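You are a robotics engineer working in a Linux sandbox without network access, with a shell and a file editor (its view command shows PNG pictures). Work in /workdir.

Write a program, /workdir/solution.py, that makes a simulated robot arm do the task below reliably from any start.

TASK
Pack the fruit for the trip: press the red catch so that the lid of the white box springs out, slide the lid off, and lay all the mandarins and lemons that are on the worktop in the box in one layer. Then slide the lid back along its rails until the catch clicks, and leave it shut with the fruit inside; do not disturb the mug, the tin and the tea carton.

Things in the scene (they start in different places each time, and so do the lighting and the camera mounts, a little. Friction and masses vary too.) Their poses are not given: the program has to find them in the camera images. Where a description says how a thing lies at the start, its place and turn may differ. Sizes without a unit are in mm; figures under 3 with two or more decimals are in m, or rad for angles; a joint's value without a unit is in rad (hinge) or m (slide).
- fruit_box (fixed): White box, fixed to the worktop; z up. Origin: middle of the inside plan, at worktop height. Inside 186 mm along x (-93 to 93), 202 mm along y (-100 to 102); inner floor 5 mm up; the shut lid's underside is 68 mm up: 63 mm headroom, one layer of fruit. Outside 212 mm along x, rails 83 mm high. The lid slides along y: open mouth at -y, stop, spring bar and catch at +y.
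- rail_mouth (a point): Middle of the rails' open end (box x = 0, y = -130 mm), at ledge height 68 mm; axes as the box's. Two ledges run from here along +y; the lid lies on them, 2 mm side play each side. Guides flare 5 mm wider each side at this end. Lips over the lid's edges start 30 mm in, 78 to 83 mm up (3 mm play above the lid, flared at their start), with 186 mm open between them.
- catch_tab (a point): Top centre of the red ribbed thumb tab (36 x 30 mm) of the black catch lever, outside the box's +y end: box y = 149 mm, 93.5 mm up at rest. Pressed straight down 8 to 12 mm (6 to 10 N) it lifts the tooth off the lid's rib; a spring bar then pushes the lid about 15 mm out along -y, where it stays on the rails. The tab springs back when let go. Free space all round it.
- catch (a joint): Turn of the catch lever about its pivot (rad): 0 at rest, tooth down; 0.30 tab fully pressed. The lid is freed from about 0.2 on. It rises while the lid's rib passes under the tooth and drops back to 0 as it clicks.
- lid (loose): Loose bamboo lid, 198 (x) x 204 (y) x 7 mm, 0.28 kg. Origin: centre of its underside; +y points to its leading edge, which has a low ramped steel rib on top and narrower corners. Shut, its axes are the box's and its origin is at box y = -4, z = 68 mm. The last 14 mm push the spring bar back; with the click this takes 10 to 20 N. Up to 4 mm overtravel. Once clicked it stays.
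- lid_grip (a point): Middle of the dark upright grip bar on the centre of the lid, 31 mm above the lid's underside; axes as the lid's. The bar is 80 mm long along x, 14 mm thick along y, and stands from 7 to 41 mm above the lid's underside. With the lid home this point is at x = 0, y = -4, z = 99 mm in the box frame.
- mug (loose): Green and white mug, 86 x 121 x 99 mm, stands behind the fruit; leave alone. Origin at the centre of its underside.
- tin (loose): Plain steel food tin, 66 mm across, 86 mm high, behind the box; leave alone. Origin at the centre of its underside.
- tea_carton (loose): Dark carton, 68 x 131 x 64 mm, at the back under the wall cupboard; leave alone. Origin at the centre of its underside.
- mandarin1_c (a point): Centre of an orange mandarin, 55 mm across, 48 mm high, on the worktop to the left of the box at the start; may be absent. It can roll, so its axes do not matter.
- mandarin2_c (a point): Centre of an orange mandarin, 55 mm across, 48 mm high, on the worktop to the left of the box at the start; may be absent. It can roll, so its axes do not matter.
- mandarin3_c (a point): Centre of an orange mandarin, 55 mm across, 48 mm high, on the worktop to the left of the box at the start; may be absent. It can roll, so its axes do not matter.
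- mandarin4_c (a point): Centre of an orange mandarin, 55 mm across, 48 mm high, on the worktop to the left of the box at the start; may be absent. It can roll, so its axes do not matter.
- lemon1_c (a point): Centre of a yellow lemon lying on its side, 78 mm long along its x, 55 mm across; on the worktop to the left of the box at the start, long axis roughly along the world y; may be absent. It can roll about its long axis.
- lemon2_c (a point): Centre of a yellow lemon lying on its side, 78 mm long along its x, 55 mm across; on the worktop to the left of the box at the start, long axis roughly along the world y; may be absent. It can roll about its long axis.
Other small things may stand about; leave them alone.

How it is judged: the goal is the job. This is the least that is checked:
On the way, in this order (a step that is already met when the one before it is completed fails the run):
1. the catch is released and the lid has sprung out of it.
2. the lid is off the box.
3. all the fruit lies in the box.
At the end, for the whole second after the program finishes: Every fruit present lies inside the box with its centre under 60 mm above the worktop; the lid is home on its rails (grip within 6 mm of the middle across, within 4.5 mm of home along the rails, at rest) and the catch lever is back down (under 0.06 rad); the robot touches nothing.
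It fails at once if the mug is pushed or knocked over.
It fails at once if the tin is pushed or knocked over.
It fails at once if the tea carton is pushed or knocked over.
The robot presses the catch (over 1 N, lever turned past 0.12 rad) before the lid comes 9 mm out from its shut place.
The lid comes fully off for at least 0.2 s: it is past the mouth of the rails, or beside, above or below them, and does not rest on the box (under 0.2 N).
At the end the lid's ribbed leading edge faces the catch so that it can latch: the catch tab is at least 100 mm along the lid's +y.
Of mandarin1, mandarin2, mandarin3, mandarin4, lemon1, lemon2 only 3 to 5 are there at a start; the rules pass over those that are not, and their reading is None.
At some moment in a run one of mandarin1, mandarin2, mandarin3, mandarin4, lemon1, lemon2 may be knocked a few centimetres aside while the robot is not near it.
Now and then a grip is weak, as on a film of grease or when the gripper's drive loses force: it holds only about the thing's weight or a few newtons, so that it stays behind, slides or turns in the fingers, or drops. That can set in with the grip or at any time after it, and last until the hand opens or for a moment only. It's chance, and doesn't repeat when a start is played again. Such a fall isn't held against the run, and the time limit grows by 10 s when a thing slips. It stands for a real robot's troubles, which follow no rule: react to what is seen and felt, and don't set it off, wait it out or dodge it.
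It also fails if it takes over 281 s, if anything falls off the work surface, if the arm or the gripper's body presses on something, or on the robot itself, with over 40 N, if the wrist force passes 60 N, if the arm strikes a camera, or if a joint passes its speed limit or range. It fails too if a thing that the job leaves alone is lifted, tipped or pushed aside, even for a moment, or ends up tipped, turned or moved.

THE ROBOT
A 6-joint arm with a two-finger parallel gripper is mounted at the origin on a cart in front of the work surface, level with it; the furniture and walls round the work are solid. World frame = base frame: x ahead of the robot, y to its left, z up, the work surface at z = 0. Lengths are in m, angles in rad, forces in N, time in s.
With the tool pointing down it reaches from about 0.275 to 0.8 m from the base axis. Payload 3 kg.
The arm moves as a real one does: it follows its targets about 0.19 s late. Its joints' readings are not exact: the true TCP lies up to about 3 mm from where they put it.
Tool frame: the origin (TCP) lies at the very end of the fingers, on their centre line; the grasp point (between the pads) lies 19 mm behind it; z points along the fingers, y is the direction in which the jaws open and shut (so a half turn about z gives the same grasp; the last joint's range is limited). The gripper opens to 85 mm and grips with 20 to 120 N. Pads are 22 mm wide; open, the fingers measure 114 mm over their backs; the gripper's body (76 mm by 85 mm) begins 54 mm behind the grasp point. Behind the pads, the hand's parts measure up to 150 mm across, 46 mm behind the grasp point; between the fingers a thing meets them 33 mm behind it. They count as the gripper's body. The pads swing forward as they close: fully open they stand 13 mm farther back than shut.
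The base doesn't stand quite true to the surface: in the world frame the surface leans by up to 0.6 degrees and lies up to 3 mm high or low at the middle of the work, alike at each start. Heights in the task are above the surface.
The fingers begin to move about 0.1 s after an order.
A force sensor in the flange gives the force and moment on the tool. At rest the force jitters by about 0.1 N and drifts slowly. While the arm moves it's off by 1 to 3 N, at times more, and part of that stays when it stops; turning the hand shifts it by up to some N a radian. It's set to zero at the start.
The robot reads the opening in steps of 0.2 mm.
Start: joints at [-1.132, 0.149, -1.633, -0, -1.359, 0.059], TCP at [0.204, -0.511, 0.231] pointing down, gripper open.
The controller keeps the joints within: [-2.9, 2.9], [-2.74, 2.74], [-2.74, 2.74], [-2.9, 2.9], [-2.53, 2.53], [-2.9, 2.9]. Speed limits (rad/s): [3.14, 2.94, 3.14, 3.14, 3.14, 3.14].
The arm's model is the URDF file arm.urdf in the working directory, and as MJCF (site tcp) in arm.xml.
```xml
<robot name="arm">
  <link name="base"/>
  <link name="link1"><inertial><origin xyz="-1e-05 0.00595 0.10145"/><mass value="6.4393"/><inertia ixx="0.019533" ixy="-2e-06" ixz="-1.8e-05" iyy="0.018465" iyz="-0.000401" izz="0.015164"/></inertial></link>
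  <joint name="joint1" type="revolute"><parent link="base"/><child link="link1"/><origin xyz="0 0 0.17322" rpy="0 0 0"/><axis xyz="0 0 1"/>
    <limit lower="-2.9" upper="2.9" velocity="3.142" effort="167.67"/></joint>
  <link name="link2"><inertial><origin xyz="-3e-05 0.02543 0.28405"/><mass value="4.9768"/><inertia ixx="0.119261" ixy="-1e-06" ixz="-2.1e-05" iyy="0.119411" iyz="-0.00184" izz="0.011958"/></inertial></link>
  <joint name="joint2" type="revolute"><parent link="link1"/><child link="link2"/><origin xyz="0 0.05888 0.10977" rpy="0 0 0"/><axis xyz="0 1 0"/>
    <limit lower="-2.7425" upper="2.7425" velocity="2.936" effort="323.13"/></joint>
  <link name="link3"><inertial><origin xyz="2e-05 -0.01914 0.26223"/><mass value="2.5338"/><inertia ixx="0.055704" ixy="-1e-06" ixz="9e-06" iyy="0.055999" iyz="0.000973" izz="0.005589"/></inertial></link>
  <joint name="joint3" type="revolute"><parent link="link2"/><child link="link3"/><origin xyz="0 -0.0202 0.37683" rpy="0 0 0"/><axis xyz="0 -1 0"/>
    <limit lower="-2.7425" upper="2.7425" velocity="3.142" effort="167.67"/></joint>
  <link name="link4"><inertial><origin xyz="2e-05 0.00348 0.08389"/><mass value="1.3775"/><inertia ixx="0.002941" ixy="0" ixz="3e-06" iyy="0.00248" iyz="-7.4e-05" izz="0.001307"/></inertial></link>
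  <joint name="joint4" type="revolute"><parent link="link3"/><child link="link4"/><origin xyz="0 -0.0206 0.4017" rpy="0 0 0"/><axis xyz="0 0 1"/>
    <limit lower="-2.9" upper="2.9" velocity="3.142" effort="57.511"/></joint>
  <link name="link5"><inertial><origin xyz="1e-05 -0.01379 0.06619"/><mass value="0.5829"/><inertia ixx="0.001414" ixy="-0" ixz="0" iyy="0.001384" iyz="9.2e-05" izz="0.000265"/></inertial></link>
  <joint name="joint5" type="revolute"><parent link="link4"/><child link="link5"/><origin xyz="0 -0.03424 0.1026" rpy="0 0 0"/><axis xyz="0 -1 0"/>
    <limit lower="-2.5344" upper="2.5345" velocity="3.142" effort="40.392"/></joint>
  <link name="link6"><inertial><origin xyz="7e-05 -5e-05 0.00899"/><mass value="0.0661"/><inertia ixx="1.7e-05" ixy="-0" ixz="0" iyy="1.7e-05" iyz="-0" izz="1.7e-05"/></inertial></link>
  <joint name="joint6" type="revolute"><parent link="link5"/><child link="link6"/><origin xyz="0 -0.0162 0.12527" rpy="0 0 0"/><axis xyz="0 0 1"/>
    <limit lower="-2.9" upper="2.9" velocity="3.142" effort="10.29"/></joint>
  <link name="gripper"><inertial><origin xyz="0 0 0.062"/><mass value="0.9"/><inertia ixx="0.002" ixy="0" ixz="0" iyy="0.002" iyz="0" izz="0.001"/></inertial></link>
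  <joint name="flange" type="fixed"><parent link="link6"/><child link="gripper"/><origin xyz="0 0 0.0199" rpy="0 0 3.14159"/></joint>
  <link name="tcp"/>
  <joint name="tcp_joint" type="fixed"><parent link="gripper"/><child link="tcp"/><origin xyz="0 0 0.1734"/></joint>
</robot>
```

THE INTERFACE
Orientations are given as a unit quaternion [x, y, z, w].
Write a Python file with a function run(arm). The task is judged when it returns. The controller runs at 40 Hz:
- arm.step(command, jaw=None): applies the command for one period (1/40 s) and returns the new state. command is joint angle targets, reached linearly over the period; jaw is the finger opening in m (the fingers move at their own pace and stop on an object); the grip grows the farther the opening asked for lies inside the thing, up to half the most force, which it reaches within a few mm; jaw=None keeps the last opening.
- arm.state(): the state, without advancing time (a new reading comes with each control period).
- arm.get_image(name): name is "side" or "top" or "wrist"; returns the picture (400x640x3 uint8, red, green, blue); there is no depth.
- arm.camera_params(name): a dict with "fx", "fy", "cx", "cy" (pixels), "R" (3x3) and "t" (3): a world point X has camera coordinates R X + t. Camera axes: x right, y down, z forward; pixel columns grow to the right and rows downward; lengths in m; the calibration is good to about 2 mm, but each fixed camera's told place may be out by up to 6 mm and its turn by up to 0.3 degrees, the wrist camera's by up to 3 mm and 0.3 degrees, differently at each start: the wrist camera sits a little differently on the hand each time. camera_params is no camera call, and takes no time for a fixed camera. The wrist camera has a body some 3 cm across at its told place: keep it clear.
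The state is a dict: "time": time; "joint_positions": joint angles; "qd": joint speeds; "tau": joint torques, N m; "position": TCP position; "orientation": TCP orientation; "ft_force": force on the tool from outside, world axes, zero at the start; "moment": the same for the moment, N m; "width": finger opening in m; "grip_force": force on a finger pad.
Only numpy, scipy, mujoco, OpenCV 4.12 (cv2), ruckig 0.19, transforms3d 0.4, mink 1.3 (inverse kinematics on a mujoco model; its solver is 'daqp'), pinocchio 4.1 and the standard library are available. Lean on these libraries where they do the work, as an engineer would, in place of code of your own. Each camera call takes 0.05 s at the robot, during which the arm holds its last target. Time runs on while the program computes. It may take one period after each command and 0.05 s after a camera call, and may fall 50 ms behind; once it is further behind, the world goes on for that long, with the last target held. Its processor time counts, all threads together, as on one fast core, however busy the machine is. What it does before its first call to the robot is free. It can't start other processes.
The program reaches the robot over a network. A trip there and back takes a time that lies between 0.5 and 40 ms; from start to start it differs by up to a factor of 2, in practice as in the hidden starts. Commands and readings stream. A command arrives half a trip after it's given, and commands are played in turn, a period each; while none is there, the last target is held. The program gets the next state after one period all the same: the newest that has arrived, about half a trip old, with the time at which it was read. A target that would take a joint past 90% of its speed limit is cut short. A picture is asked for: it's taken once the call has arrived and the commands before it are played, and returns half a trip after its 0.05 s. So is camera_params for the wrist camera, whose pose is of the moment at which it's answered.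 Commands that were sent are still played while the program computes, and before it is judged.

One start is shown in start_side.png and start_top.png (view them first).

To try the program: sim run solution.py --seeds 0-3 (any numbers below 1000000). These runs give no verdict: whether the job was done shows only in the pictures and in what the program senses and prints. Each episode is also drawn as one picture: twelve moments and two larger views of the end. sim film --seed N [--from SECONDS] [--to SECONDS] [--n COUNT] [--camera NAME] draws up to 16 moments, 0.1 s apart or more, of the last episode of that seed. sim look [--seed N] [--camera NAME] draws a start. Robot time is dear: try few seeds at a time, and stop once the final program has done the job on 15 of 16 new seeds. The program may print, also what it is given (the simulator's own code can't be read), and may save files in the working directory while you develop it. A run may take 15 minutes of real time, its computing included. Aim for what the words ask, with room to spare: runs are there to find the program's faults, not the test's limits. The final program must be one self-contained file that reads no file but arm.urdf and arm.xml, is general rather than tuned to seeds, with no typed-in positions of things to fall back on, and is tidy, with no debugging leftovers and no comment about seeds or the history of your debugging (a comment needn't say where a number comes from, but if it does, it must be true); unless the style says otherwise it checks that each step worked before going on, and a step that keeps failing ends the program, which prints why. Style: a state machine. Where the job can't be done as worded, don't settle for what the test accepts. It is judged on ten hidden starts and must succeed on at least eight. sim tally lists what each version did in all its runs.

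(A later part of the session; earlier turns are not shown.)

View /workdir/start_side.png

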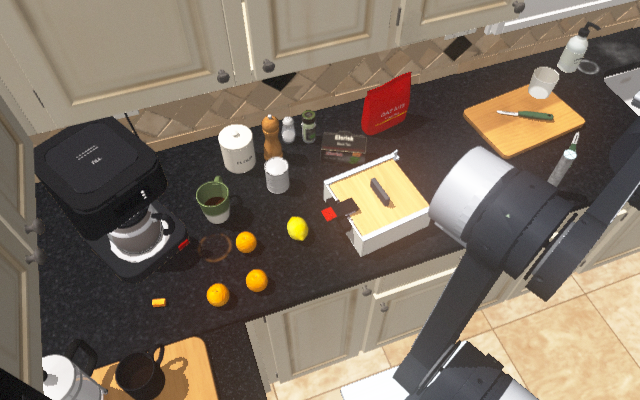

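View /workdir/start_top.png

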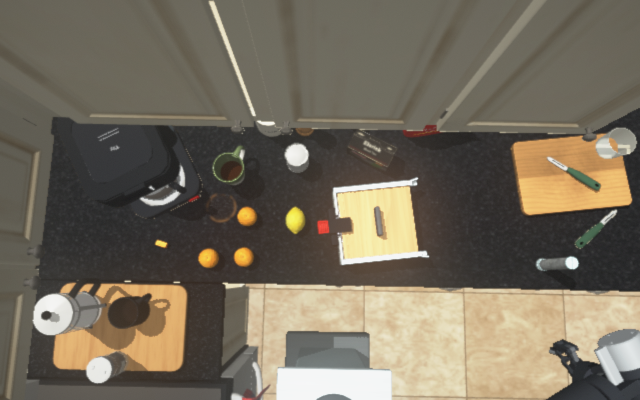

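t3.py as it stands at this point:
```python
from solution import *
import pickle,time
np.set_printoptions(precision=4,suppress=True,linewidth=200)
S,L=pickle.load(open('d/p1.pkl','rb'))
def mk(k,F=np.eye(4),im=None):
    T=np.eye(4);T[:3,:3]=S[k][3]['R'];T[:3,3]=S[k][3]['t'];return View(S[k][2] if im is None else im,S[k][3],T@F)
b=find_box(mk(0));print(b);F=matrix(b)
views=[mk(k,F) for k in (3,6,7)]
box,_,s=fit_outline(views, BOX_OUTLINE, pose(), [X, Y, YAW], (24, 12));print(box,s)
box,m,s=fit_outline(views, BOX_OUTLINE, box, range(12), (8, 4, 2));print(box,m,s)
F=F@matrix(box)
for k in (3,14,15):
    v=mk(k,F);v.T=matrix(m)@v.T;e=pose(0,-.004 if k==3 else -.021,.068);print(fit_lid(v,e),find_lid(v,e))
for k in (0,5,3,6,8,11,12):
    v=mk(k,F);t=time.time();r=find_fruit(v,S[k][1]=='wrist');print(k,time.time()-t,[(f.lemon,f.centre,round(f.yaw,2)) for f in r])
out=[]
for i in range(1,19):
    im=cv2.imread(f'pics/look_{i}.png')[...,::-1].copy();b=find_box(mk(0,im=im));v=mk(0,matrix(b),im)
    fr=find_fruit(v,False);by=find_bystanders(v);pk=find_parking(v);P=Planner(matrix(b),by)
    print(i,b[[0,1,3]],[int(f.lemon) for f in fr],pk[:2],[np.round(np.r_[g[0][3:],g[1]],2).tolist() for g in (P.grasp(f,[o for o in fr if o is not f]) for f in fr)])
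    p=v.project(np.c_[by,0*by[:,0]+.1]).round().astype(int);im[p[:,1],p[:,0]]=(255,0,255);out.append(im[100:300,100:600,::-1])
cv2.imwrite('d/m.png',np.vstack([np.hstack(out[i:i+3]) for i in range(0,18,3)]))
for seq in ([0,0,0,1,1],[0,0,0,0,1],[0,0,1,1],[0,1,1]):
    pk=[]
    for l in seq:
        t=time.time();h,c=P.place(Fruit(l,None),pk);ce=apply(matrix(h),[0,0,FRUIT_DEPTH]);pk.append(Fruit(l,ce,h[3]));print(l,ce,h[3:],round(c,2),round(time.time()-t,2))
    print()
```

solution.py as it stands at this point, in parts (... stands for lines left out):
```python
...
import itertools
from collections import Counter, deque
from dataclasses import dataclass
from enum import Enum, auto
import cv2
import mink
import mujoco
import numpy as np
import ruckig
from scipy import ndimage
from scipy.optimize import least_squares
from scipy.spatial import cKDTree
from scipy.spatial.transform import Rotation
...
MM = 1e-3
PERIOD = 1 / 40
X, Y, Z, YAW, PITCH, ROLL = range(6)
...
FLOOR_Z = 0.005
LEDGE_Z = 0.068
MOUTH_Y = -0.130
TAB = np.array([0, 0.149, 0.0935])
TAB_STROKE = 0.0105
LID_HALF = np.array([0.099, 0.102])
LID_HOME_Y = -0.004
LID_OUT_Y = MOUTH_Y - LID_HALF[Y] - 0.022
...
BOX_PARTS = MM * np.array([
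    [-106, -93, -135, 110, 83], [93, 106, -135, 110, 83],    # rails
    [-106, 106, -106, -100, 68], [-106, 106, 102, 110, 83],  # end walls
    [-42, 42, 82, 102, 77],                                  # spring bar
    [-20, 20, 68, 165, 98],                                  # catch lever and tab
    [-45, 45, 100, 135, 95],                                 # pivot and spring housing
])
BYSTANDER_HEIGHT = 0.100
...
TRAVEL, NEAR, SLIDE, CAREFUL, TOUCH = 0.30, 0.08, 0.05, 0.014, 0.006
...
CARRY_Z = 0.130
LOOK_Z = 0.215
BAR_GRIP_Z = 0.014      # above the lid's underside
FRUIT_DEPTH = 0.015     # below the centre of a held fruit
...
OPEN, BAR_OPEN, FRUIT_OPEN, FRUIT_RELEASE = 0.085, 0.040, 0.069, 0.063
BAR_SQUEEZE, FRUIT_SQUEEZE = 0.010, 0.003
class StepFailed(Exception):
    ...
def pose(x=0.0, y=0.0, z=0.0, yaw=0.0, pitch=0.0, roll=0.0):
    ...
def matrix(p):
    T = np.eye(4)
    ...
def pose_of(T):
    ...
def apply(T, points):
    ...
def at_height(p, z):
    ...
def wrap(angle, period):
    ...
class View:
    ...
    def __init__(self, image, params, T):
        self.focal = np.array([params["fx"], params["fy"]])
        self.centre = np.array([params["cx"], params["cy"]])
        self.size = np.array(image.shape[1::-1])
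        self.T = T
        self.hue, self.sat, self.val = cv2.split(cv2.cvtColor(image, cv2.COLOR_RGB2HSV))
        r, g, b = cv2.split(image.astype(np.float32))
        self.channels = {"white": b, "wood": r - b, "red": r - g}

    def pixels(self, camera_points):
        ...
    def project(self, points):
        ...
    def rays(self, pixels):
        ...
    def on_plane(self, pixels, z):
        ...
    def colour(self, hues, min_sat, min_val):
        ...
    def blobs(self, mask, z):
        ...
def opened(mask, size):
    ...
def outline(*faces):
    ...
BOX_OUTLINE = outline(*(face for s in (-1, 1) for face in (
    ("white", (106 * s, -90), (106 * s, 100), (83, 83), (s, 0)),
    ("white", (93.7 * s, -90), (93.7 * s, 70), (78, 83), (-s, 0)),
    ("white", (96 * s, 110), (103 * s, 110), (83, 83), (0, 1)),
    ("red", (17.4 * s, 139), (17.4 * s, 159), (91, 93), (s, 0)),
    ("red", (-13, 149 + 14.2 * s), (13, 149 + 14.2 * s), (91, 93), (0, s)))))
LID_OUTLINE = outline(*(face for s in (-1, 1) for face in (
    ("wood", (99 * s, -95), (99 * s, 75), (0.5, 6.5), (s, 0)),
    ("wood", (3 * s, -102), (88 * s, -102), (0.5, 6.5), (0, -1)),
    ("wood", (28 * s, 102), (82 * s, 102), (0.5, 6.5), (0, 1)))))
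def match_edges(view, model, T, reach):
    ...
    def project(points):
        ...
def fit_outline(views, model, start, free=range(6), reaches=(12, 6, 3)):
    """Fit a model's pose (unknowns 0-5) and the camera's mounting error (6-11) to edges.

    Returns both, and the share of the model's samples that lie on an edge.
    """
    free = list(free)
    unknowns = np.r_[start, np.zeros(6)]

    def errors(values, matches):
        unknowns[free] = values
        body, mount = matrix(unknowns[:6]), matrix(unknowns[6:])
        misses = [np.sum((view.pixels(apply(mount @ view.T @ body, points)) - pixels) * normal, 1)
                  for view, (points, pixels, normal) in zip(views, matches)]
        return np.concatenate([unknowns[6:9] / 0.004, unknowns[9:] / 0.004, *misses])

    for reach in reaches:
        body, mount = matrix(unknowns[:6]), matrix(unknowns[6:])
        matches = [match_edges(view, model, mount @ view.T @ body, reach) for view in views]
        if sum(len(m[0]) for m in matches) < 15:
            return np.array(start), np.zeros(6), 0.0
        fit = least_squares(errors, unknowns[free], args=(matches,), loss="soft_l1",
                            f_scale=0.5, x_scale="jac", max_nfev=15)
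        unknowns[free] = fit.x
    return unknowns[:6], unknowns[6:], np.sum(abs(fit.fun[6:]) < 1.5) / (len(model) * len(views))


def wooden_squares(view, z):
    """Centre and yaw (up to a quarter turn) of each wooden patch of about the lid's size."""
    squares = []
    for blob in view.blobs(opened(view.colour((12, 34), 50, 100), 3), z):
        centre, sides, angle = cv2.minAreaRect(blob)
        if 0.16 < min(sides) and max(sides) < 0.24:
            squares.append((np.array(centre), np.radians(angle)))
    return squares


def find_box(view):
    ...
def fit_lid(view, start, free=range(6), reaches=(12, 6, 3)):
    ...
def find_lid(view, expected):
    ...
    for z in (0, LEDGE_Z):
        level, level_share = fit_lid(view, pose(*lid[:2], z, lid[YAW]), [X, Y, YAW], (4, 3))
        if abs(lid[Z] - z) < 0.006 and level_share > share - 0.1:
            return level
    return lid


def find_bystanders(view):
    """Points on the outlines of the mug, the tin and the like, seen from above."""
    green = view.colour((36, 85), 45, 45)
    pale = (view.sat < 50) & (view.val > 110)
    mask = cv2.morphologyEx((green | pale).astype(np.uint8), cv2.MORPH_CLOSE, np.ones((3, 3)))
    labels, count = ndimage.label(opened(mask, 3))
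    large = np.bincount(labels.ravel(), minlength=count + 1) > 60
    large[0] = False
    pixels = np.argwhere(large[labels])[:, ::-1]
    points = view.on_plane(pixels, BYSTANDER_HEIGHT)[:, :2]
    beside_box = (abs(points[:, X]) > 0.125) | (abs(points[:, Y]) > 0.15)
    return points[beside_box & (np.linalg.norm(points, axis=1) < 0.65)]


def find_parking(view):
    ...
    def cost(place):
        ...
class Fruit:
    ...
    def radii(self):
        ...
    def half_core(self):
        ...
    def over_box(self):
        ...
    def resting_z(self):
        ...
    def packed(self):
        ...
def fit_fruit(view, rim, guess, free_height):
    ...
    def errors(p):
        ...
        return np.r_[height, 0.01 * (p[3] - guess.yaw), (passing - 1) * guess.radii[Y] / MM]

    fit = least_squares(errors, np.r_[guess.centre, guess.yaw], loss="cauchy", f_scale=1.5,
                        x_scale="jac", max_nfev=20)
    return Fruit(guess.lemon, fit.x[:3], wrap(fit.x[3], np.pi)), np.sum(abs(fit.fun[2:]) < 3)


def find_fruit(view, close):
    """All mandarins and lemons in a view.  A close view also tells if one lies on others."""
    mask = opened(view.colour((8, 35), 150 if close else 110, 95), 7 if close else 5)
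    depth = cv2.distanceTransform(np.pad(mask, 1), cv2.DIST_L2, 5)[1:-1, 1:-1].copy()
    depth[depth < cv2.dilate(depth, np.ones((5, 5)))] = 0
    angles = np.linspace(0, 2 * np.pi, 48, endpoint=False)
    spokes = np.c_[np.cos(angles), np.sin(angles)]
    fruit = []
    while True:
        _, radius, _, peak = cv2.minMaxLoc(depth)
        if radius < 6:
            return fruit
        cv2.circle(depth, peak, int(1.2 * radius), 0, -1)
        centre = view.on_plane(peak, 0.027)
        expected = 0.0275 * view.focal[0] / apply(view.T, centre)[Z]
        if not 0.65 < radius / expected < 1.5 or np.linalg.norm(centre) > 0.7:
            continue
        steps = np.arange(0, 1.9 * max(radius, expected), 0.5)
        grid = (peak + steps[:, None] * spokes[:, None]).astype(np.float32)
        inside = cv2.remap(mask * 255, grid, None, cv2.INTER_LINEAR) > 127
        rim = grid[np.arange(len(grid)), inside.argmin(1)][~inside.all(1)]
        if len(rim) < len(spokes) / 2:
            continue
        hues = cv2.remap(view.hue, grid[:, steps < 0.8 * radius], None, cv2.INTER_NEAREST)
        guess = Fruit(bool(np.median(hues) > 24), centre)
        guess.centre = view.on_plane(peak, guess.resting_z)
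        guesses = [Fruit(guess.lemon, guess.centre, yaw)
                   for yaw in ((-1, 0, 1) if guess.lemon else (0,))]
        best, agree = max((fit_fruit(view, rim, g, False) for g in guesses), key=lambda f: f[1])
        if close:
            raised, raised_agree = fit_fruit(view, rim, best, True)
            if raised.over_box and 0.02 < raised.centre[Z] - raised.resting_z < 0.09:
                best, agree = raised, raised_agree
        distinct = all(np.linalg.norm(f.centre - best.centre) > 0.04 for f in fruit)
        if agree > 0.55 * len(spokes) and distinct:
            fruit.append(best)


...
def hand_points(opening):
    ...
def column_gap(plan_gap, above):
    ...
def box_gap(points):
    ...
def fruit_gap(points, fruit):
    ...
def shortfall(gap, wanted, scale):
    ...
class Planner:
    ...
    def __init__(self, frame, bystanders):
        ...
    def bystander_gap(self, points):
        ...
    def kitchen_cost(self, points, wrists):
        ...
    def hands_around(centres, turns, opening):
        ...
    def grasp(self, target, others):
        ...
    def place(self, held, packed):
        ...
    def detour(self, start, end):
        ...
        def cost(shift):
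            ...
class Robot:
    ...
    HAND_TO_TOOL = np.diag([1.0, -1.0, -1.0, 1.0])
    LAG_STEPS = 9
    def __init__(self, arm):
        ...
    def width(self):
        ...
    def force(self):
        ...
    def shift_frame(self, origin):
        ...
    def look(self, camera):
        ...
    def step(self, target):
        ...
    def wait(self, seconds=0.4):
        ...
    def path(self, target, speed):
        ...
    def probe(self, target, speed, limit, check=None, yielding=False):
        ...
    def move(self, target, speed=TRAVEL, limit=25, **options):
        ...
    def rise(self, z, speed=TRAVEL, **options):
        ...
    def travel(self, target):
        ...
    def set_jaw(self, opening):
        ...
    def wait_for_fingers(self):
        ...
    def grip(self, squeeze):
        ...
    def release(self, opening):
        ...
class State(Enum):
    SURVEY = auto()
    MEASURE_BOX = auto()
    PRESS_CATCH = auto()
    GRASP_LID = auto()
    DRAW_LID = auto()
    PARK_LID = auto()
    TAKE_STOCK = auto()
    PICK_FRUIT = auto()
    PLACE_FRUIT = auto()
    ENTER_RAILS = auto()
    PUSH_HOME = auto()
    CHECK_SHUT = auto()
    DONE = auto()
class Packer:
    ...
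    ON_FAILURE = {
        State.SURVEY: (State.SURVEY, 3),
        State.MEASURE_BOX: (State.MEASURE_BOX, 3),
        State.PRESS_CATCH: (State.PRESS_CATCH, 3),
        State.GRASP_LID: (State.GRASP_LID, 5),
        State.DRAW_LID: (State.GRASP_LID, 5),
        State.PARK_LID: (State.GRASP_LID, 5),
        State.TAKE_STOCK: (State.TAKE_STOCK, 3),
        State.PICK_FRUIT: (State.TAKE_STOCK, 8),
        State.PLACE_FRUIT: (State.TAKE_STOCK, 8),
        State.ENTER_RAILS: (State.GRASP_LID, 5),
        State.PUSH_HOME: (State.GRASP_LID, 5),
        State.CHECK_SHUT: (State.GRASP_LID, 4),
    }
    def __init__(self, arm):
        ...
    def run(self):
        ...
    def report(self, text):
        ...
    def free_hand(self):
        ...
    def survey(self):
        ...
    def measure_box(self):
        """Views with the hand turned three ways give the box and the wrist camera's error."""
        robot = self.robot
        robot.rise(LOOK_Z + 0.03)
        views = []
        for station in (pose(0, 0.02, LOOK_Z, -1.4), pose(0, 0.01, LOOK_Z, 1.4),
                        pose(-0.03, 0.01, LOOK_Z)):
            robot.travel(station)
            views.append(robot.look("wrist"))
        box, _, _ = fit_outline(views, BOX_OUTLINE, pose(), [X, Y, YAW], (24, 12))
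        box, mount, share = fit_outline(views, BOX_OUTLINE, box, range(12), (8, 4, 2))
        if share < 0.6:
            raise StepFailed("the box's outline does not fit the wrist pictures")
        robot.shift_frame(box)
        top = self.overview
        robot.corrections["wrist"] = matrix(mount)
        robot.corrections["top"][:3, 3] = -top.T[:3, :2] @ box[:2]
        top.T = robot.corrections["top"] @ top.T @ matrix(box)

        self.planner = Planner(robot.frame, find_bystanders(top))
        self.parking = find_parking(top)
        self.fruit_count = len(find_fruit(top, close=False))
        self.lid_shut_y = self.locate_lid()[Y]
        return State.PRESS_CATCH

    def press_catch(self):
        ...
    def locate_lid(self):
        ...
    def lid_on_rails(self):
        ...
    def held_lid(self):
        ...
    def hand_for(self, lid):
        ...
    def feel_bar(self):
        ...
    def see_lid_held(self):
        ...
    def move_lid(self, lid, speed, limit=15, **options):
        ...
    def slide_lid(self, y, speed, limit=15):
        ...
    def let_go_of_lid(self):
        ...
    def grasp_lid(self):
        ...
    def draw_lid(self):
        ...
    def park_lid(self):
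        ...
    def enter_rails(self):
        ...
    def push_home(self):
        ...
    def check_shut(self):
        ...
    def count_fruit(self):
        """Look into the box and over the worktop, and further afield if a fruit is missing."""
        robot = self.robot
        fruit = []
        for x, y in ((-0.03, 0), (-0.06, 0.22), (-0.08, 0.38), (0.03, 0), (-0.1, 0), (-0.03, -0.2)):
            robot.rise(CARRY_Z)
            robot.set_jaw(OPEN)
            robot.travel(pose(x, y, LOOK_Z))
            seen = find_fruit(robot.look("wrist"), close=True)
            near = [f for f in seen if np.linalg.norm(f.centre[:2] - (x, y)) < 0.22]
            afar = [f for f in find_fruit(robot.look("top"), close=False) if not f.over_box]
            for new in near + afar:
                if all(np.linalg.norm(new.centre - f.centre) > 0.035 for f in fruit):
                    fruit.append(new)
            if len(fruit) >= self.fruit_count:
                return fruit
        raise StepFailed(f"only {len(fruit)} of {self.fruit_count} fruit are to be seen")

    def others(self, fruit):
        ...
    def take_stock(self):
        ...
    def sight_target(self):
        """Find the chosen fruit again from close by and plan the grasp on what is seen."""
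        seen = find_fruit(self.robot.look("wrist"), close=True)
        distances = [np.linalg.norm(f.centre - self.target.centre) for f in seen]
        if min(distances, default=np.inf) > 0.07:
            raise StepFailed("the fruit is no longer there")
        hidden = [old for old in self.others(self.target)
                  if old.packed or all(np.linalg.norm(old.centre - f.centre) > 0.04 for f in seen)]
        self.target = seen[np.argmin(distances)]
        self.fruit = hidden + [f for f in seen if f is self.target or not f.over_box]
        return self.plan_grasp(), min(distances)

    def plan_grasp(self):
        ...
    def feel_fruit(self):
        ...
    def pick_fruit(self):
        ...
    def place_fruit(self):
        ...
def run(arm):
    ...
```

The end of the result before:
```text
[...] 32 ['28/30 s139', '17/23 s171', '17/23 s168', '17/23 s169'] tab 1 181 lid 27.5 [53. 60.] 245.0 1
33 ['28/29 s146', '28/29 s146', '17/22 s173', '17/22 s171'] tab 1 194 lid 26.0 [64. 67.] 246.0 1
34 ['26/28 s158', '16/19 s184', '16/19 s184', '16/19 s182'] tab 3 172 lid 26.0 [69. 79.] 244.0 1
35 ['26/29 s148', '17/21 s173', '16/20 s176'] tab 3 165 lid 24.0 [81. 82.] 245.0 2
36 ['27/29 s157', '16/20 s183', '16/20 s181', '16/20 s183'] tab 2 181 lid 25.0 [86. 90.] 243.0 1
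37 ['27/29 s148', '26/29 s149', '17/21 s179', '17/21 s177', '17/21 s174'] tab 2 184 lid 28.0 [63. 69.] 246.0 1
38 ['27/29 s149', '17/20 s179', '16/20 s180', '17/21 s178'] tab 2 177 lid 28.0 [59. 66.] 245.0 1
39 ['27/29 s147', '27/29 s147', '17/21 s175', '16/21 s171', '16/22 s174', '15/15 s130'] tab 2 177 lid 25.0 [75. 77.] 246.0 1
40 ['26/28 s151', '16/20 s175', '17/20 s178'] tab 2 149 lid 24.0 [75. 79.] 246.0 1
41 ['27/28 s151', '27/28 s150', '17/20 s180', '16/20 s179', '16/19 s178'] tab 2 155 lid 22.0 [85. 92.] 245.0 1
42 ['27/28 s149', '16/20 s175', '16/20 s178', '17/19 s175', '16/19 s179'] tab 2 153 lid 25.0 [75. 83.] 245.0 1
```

```bash
cd /workdir; cat > ed.py <<'E'
import re
def sub(a,b):
    s=open('solution.py').read(); assert s.count(a)==1,(s.count(a),a); open('solution.py','w').write(s.replace(a,b))
def span(a,b,new):
    s=open('solution.py').read(); i=s.index(a); j=s.index(b,i); open('solution.py','w').write(s[:i]+new+s[j:])
E
python3 - <<'E'
from ed import *
span('def wooden_squares','def find_bystanders','''def scan(view, model, poses, margin):
    """Of many poses, the one with the most contrast across the model's outline."""
    poses, model = np.array(poses, float), model[::3]
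    turns = Rotation.from_euler("ZYX", poses[:, 3:]).as_matrix().transpose(0, 2, 1)
    score = np.zeros(len(poses))
    for name in set(model["channel"]):
        part = model[model["channel"] == name]
        inner, outer = (
            cv2.remap(view.channels[name],
                      view.project((part["high"] + shift * part["normal"]) @ turns
                                   + poses[:, None, :3]).astype(np.float32),
                      None, cv2.INTER_LINEAR, borderMode=cv2.BORDER_REPLICATE)
            for shift in (-margin, margin))
        score += np.clip(inner - outer, -60, 60).sum(1)
    return poses[score.argmax()]


def find_box(view):
    """Rough pose of the box: its outline is swung about each red patch of the tab's size."""
    tabs = [blob.mean(0) for blob in view.blobs(view.colour((-8, 6), 100, 110), TAB[Z])
            if 4e-4 < cv2.contourArea(blob) < 2e-3]
    poses = [pose(x + TAB[Y] * np.sin(yaw), y - TAB[Y] * np.cos(yaw), yaw=yaw)
             for x, y in tabs for yaw in np.arange(-1, 1, 0.02)]
    if poses:
        start = scan(view, BOX_OUTLINE, poses, 0.006)
        box, _, share = fit_outline([view], BOX_OUTLINE, start, [X, Y, YAW], (3, 2))
        if share > 0.4:
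            return box
    raise StepFailed("the box is not in the top picture")


def fit_lid(view, start, free=range(6), reaches=(12, 6, 3)):
    """The lid's pose near `start`, and the share of its outline that agrees."""
    places = apply(matrix(start), LID_OUTLINE["high"])
    under_lips = ((LID_OUTLINE["normal"][:, X] != 0) & (places[:, Y] > MOUTH_Y)
                  & (places[:, Z] > LEDGE_Z - 0.005))
    lid, _, share = fit_outline([view], LID_OUTLINE[~under_lips], start, free, reaches)
    return lid, share


def find_lid(view, expected):
    """The pose of the loose lid: on the rails, on the worktop, or leaning between them."""
    near = np.arange(-0.084, 0.085, 0.012)
    xs, ys, yaws = expected[X] + near, expected[Y] + near, np.arange(-0.5, 0.51, 0.1)
    cases = [([Y, YAW], [[0], np.arange(MOUTH_Y, 0.005, 0.004), [LEDGE_Z], [0], [0], [0]]),
             ([X, Y, YAW], [xs, ys, [0], yaws, [0], [0]])]
    cases += [(range(6), [xs, ys, [z], yaws, [0], [roll]])
              for z, roll in ((0.066, 0.03), (0.052, 0.18), (0.036, 0.35), (0.018, 0.18))]
    best, best_score = None, 0.5
    for free, ranges in cases:
        start = scan(view, LID_OUTLINE, list(itertools.product(*ranges)), 0.007)
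        lid, share = fit_lid(view, start, free)
        score = share - 0.02 * len(free)
        if score > best_score:
            best, best_score = lid, score
        if score > 0.8:
            break
    if best is None:
        raise StepFailed("the lid is not in the wrist picture")
    return best


''')
sub('"wood": r - b,','"wood": r - 0.7 * b,')
sub('np.median(hues) > 24','np.percentile(hues, 12) > 21')
sub('steps < 0.8 * radius]','(steps > 0.5 * radius) & (steps < 0.95 * radius)]')
sub("return np.concatenate([unknowns[6:9] / 0.004, unknowns[9:] / 0.004, *misses])","return np.concatenate([5 * (unknowns[:6] - start), unknowns[6:] / 0.004, *misses])")
sub("abs(fit.fun[6:]) < 1.5","abs(fit.fun[12:]) < 1.5")
sub('def find_fruit(view, close):','''def in_work_area(world_point):
    """Whether a point is beyond the worktop's front edge and within the arm's reach."""
    return world_point[X] > 0.37 and np.linalg.norm(world_point[:2]) < 0.79


def find_fruit(view, frame, close):''')
sub('np.linalg.norm(centre) > 0.7:','not in_work_area(apply(frame, centre)):')
sub('find_fruit(top, close','find_fruit(top, robot.frame, close')
sub('find_fruit(robot.look("wrist"), close','find_fruit(robot.look("wrist"), robot.frame, close')
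sub('find_fruit(robot.look("top"), close','find_fruit(robot.look("top"), robot.frame, close')
sub('find_fruit(self.robot.look("wrist"), close','find_fruit(self.robot.look("wrist"), self.robot.frame, close')
E
sed -i "s/find_fruit(v,S/find_fruit(v,F,S/; s/find_fruit(v,False)/find_fruit(v,matrix(b),False)/; s/range(1,19)/range(1,43)/; s/range(0,18,3)/range(12,42,3)/" t3.py; python3 t3.py
```

View /workdir/d/m.png

```text
[ 0.5655 -0.052   0.      0.1782  0.      0.    ]
[-0.0008 -0.0074  0.     -0.0051  0.      0.    ] 0.536144578313253
[-0.0009 -0.0098  0.0032 -0.0071  0.0045  0.0061] [-0.0017 -0.      0.     -0.0005 -0.0007 -0.0012] 0.9799196787148594
(array([-0.    , -0.0015,  0.0664,  0.0028, -0.0005,  0.0001]), np.float64(1.0)) [ 0.     -0.0011  0.068   0.0028  0.      0.    ]
(array([ 0.    , -0.0192,  0.0663,  0.0026, -0.001 ,  0.0001]), np.float64(0.9814814814814815)) [ 0.0001 -0.0204  0.0664  0.0025 -0.0007  0.03  ]
(array([-0.0001, -0.0191,  0.066 ,  0.0007,  0.0021,  0.0002]), np.float64(0.8148148148148148)) [ 0.0123 -0.0209  0.0661  0.0008  0.0014  0.03  ]
0 0.04821062088012695 [(True, array([-0.0261,  0.3861,  0.0275]), np.float64(-0.39)), (True, array([0.0221, 0.2758, 0.0275]), np.float64(-0.58)), (False, array([0.0601, 0.4317, 0.024 ]), np.float64(0.41)), (False, array([-0.0747,  0.2413,  0.024 ]), np.float64(0.0))]
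5 0.057091474533081055 [(True, array([0.0219, 0.2757, 0.0275]), np.float64(-0.56)), (True, array([-0.0264,  0.386 ,  0.0275]), np.float64(-0.37)), (False, array([0.0599, 0.4316, 0.024 ]), np.float64(-0.28)), (False, array([-0.0745,  0.2424,  0.024 ]), np.float64(-0.03))]
3 0.06651639938354492 [(True, array([0.0226, 0.2687, 0.0275]), np.float64(-0.56)), (False, array([-0.0732,  0.2356,  0.024 ]), np.float64(-0.0))]
6 0.06391382217407227 [(True, array([0.0251, 0.2685, 0.0275]), np.float64(-0.54)), (False, array([-0.0713,  0.2344,  0.024 ]), np.float64(-0.27))]
8 0.13033008575439453 [(False, array([0.0608, 0.4228, 0.024 ]), np.float64(-0.21)), (True, array([-0.0252,  0.3778,  0.0275]), np.float64(-0.4)), (True, array([0.0217, 0.2669, 0.0275]), np.float64(-0.56)), (False, array([-0.0745,  0.2339,  0.024 ]), np.float64(-0.0))]
11 0.05797743797302246 [(False, array([0.0588, 0.4207, 0.024 ]), np.float64(0.05)), (True, array([-0.0273,  0.3756,  0.0275]), np.float64(-0.41)), (True, array([0.0197, 0.2652, 0.0275]), np.float64(-0.58))]
12 0.06719851493835449 [(True, array([0.0228, 0.2677, 0.0275]), np.float64(-0.59)), (True, array([-0.0251,  0.3797,  0.0275]), np.float64(-0.46)), (False, array([-0.0723,  0.2348,  0.024 ]), np.float64(0.03))]
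1 [ 0.5655 -0.052   0.1783] [1, 1, 0, 0] [-0.    -0.254] [[-0.4, 0.0, 0.0, 0.1], [-0.59, 0.0, 0.0, 0.15], [-0.3, -0.15, 0.0, 0.35], [-0.0, 0.0, 0.0, 0.0]]
2 [ 0.5401 -0.1504 -0.1546] [1, 0, 0, 0, 0] [ 0.02  -0.254] [[0.59, 0.0, 0.0, 0.18], [-0.0, 0.0, 0.0, 0.0], [-0.0, 0.0, 0.0, 0.0], [-0.0, 0.0, 0.0, 0.0], [-0.0, 0.0, 0.0, 0.0]]
3 [ 0.5432 -0.174   0.0273] [0, 0, 0] [-0.05  -0.254] [[-0.0, 0.0, 0.0, 0.0], [-0.0, 0.0, 0.0, 0.0], [-0.0, 0.0, 0.0, 0.0]]
4 [ 0.4744 -0.0842 -0.1594] [1, 1, 0, 0, 0] [ 0.05  -0.254] [[0.44, 0.0, -0.2, 0.51], [0.21, 0.0, 0.0, 0.05], [-0.0, -0.3, 0.0, 0.3], [-0.0, 0.0, 0.0, 0.0], [-0.0, 0.0, 0.0, 0.0]]
5 [ 0.4996 -0.061  -0.0893] [1, 0, 0] [ 0.02  -0.254] [[0.3, 0.0, 0.0, 0.07], [-0.0, 0.0, 0.0, 0.02], [-0.0, 0.0, 0.0, 0.26]]
6 [ 0.5495 -0.1775 -0.0894] [1, 0, 1, 0, 0] [-0.04  -0.254] [[-0.19, 0.0, 0.0, 0.05], [-0.0, 0.0, 0.0, 0.0], [0.3, 0.0, 0.0, 0.08], [0.15, 0.0, 0.0, 0.08], [-0.0, 0.0, 0.0, 0.0]]
7 [ 0.5579 -0.1028 -0.1125] [1, 1, 0, 0] [-0.    -0.254] [[0.47, 0.0, 0.0, 0.12], [-0.2, 0.0, 0.0, 0.18], [-0.0, -0.45, 0.0, 0.57], [-0.0, 0.0, 0.0, 0.0]]
8 [ 0.5152 -0.095   0.1208] [1, 0, 0] [-0.    -0.254] [[-0.09, 0.2, 0.0, 0.22], [-0.0, 0.2, 0.0, 0.2], [-0.0, 0.0, 0.0, 0.0]]
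9 [ 0.5197 -0.138   0.0785] [1, 1, 0] [-0.    -0.254] [[-0.13, 0.0, 0.0, 0.03], [-0.11, 0.0, 0.0, 0.03], [-0.0, 0.0, 0.0, 0.0]]
10 [ 0.5187 -0.0954 -0.134 ] [1, 1, 0, 0] [ 0.03  -0.254] [[0.38, -0.15, 0.0, 0.24], [-0.07, 0.2, 0.0, 0.22], [-0.0, 0.0, 0.0, 0.0], [-0.0, 0.0, 0.0, 0.0]]
11 [ 0.4792 -0.1537 -0.2181] [1, 0, 0] [ 0.04  -0.254] [[0.36, 0.0, 0.0, 0.09], [-0.0, 0.0, 0.0, 0.0], [-0.0, 0.0, 0.0, 0.0]]
12 [ 0.494  -0.141  -0.1768] [1, 0, 0, 0] [ 0.03  -0.254] [[0.31, 0.0, 0.0, 0.08], [0.15, 0.0, 0.0, 0.04], [-0.0, 0.0, 0.0, 0.0], [-0.0, 0.0, 0.0, 0.0]]
13 [ 0.5513 -0.159  -0.095 ] [1, 0, 0] [-0.    -0.254] [[-0.02, 0.0, 0.0, 0.0], [-0.0, 0.0, 0.0, 0.0], [0.15, 0.0, 0.0, 0.04]]
14 [ 0.5363 -0.1717  0.1508] [1, 1, 0] [-0.    -0.254] [[0.06, 0.4, 0.0, 0.41], [0.07, 0.0, 0.0, 0.04], [-0.0, 0.0, 0.0, 0.0]]
15 [ 0.4995 -0.0743 -0.1929] [1, 0, 0] [ 0.05  -0.254] [[0.41, -0.3, 0.0, 0.4], [-0.0, 0.0, 0.0, 0.0], [-0.0, 0.0, 0.0, 0.0]]
16 [ 0.4947 -0.1584 -0.0771] [1, 0, 0] [ 0.02  -0.254] [[0.06, 0.0, 0.0, 0.01], [-0.0, 0.0, 0.0, 0.0], [0.15, 0.0, 0.0, 0.04]]
17 [ 0.5277 -0.2079 -0.0523] [1, 0, 0, 0] [-0.02  -0.254] [[-0.3, 0.0, 0.0, 0.08], [-0.0, 0.0, 0.0, 0.0], [-0.0, 0.0, 0.0, 0.0], [-0.0, 0.0, 0.0, 0.0]]
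18 [ 0.5542 -0.0766 -0.1787] [1, 0, 0] [-0.    -0.254] [[0.44, 0.0, 0.0, 0.11], [-0.0, 0.0, 0.0, 0.0], [-0.0, 0.0, 0.0, 0.03]]
19 [ 0.5121 -0.0508 -0.1752] [1, 1, 0, 0, 0] [ 0.04  -0.254] [[-0.2, -0.15, 0.0, 0.2], [0.53, 0.0, 0.0, 0.13], [0.15, 0.0, 0.0, 0.04], [0.15, 0.0, 0.0, 0.04], [-0.0, 0.0, 0.0, 0.0]]
20 [ 0.4807 -0.1093  0.0082] [0, 0, 0] [ 0.06  -0.274] [[-0.0, 0.0, 0.0, 0.0], [-0.0, 0.0, 0.0, 0.0], [-0.0, 0.0, 0.0, 0.0]]
21 [ 0.5354 -0.1018 -0.2094] [1, 1, 0, 0] [-0.    -0.254] [[-0.08, 0.0, 0.0, 0.02], [0.2, 0.0, 0.0, 0.05], [-0.0, 0.0, 0.0, 0.0], [-0.0, 0.0, 0.0, 0.0]]
22 [ 0.4925 -0.1328  0.0287] [1, 0, 0, 0] [-0.    -0.254] [[0.01, -0.45, 0.2, 5.68], [-0.0, 0.0, 0.0, 0.01], [-0.0, 0.0, 0.0, 0.0], [0.15, 0.0, 0.0, 0.04]]
23 [ 0.5219 -0.118  -0.2038] [1, 1, 0, 0, 0] [ 0.02  -0.254] [[-0.01, 0.0, 0.0, 0.0], [0.54, -0.45, 0.2, 1.17], [-0.0, 0.0, 0.0, 0.0], [-0.0, 0.0, 0.0, 0.0], [-0.0, 0.0, 0.0, 0.0]]
24 [ 0.5292 -0.1739 -0.0172] [1, 0, 0] [-0.    -0.254] [[0.05, 0.0, 0.0, 0.01], [-0.0, 0.0, 0.0, 0.0], [-0.0, 0.0, 0.0, 0.0]]
25 [ 0.5411 -0.1775 -0.0925] [1, 0, 0] [-0.04  -0.254] [[0.22, 0.0, 0.0, 0.06], [-0.0, 0.0, 0.0, 0.0], [-0.0, 0.0, 0.0, 0.0]]
26 [ 0.5125 -0.1332  0.0686] [1, 1, 0, 0, 0] [-0.    -0.254] [[-0.38, 0.0, 0.0, 0.09], [-0.11, -0.3, 0.0, 0.33], [-0.0, 0.0, 0.0, 0.0], [-0.0, 0.0, 0.0, 0.0], [-0.0, 0.0, 0.0, 0.0]]
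27 [ 0.5134 -0.0718 -0.1102] [1, 1, 0, 0] [ 0.01  -0.254] [[-0.09, 0.0, 0.0, 0.02], [0.31, 0.2, -0.2, 1.93], [-0.0, 0.0, 0.0, 0.0], [-0.0, 0.0, 0.0, 0.0]]
28 [ 0.5528 -0.1113  0.1954] [1, 0, 0, 0] [-0.    -0.254] [[-0.58, 0.0, 0.0, 0.15], [-0.3, 0.0, 0.0, 0.19], [-0.0, 0.0, 0.0, 0.0], [-0.0, 0.0, 0.0, 0.0]]
29 [ 0.5148 -0.1352 -0.1145] [0, 0, 0] [-0.    -0.254] [[-0.0, 0.0, 0.0, 0.0], [-0.0, 0.0, 0.0, 0.0], [-0.0, 0.0, 0.0, 0.0]]
30 [ 0.4943 -0.1804  0.0013] [0, 0, 0] [-0.01  -0.254] [[-0.0, 0.0, 0.0, 0.0], [-0.0, 0.0, 0.0, 0.0], [-0.0, 0.0, 0.0, 0.0]]
31 [ 0.5328 -0.1494 -0.0336] [1, 0, 0, 0] [-0.04  -0.254] [[-0.25, 0.0, 0.0, 0.06], [0.3, 0.0, 0.0, 0.07], [-0.0, -0.3, 0.0, 0.3], [-0.0, 0.0, 0.0, 0.0]]
32 [ 0.4879 -0.1271 -0.0875] [1, 0, 0, 0] [ 0.02  -0.254] [[-0.44, 0.0, 0.0, 0.11], [-0.0, 0.0, 0.0, 0.0], [-0.0, 0.0, 0.0, 0.0], [-0.0, 0.0, 0.0, 0.0]]
33 [ 0.4664 -0.172  -0.1108] [1, 1, 0, 0] [ 0.03  -0.254] [[-0.02, 0.0, 0.0, 0.01], [0.39, -0.15, 0.0, 0.25], [-0.0, 0.0, 0.0, 0.0], [-0.0, 0.0, 0.0, 0.0]]
34 [ 0.5002 -0.1657  0.0694] [1, 0, 0, 0] [-0.    -0.254] [[0.2, 0.0, 0.0, 0.05], [-0.0, 0.0, 0.0, 0.0], [-0.0, 0.0, 0.0, 0.0], [-0.0, 0.0, 0.0, 0.0]]
35 [ 0.5318 -0.1268  0.1531] [1, 0, 0] [-0.    -0.254] [[0.31, 0.0, 0.0, 0.08], [-0.0, 0.0, 0.0, 0.0], [-0.0, 0.0, 0.0, 0.0]]
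36 [ 0.5037 -0.0993 -0.0523] [1, 0, 0, 0] [-0.    -0.254] [[0.06, 0.0, 0.0, 0.02], [-0.0, 0.0, 0.0, 0.0], [-0.0, 0.0, 0.0, 0.0], [-0.0, 0.0, 0.0, 0.0]]
37 [ 0.5427 -0.0896  0.0436] [1, 1, 0, 0, 0] [-0.    -0.254] [[0.15, 0.0, 0.0, 0.04], [-0.43, 0.0, 0.0, 0.11], [-0.0, 0.0, 0.0, 0.0], [-0.15, -0.15, 0.0, 0.2], [-0.15, 0.0, 0.0, 0.19]]
38 [ 0.4703 -0.1365  0.0311] [1, 0, 0, 0] [-0.    -0.254] [[-0.38, 0.0, 0.0, 0.09], [-0.0, 0.0, 0.0, 0.0], [-0.0, 0.0, 0.0, 0.0], [-0.0, 0.0, 0.0, 0.0]]
39 [ 0.5011 -0.1007 -0.082 ] [1, 1, 0, 0, 0] [ 0.03  -0.254] [[0.0, 0.0, 0.0, 0.0], [-0.01, -0.3, 0.0, 0.3], [-0.3, 0.0, 0.0, 0.08], [-0.0, 0.0, 0.0, 0.0], [-0.0, 0.2, 0.0, 0.2]]
40 [ 0.4913 -0.0798 -0.2183] [1, 0, 0] [ 0.04  -0.254] [[-0.08, 0.0, 0.0, 0.02], [-0.6, 0.0, 0.0, 0.2], [-0.0, 0.0, 0.0, 0.0]]
41 [ 0.4857 -0.1324  0.1054] [1, 1, 0, 0, 0] [-0.    -0.254] [[0.16, 0.0, 0.0, 0.04], [-0.45, 0.2, 0.0, 0.46], [-0.0, 0.0, 0.0, 0.03], [-0.0, 0.0, 0.0, 0.0], [-0.0, 0.0, 0.0, 0.0]]
42 [ 0.516  -0.0891  0.03  ] [1, 0, 0, 0, 0] [-0.    -0.254] [[-0.45, 0.0, 0.0, 0.11], [-0.0, 0.0, 0.0, 0.0], [-0.0, 0.0, 0.0, 0.0], [-0.0, 0.0, 0.0, 0.0], [-0.15, 0.0, 0.0, 0.04]]
0 [ 0.048 -0.044  0.029] [ 0.   0.  -0.2] -1.66 0.3
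0 [-0.048 -0.044  0.029] [ 0.   0.  -0.2] -1.66 0.18
0 [ 0.    -0.008  0.029] [0. 0. 0.] -0.2 0.19
1 [-0.05    0.032   0.0325] [0.4 0.  0. ] 6.91 0.08
1 [0.05   0.032  0.0325] [-0.4  0.   0. ] 6.91 0.05

0 [ 0.048 -0.044  0.029] [ 0.   0.  -0.2] -1.66 0.15
0 [-0.048 -0.044  0.029] [ 0.   0.  -0.2] -1.66 0.2
0 [ 0.    -0.008  0.029] [0. 0. 0.] -0.2 0.19
0 [0.06  0.032 0.029] [0. 0. 0.] 3.05 0.37
1 [-0.05    0.032   0.0325] [0.4 0.  0. ] 6.91 0.06

0 [ 0.048 -0.044  0.029] [ 0.   0.  -0.2] -1.66 0.15
0 [-0.048 -0.044  0.029] [ 0.   0.  -0.2] -1.66 0.18
1 [0.002  0.004  0.0325] [0.  0.  0.2] 0.21 0.21
1 [-0.06    0.036   0.0325] [ 1.5708 -0.15   -0.2   ] inf 0.03

0 [ 0.048 -0.044  0.029] [ 0.   0.  -0.2] -1.66 0.18
1 [-0.048  -0.044   0.0325] [ 0.   0.  -0.2] -1.7 1.43
1 [0.024  0.02   0.0325] [-0.4   0.15  0.2 ] 0.73 0.2
```

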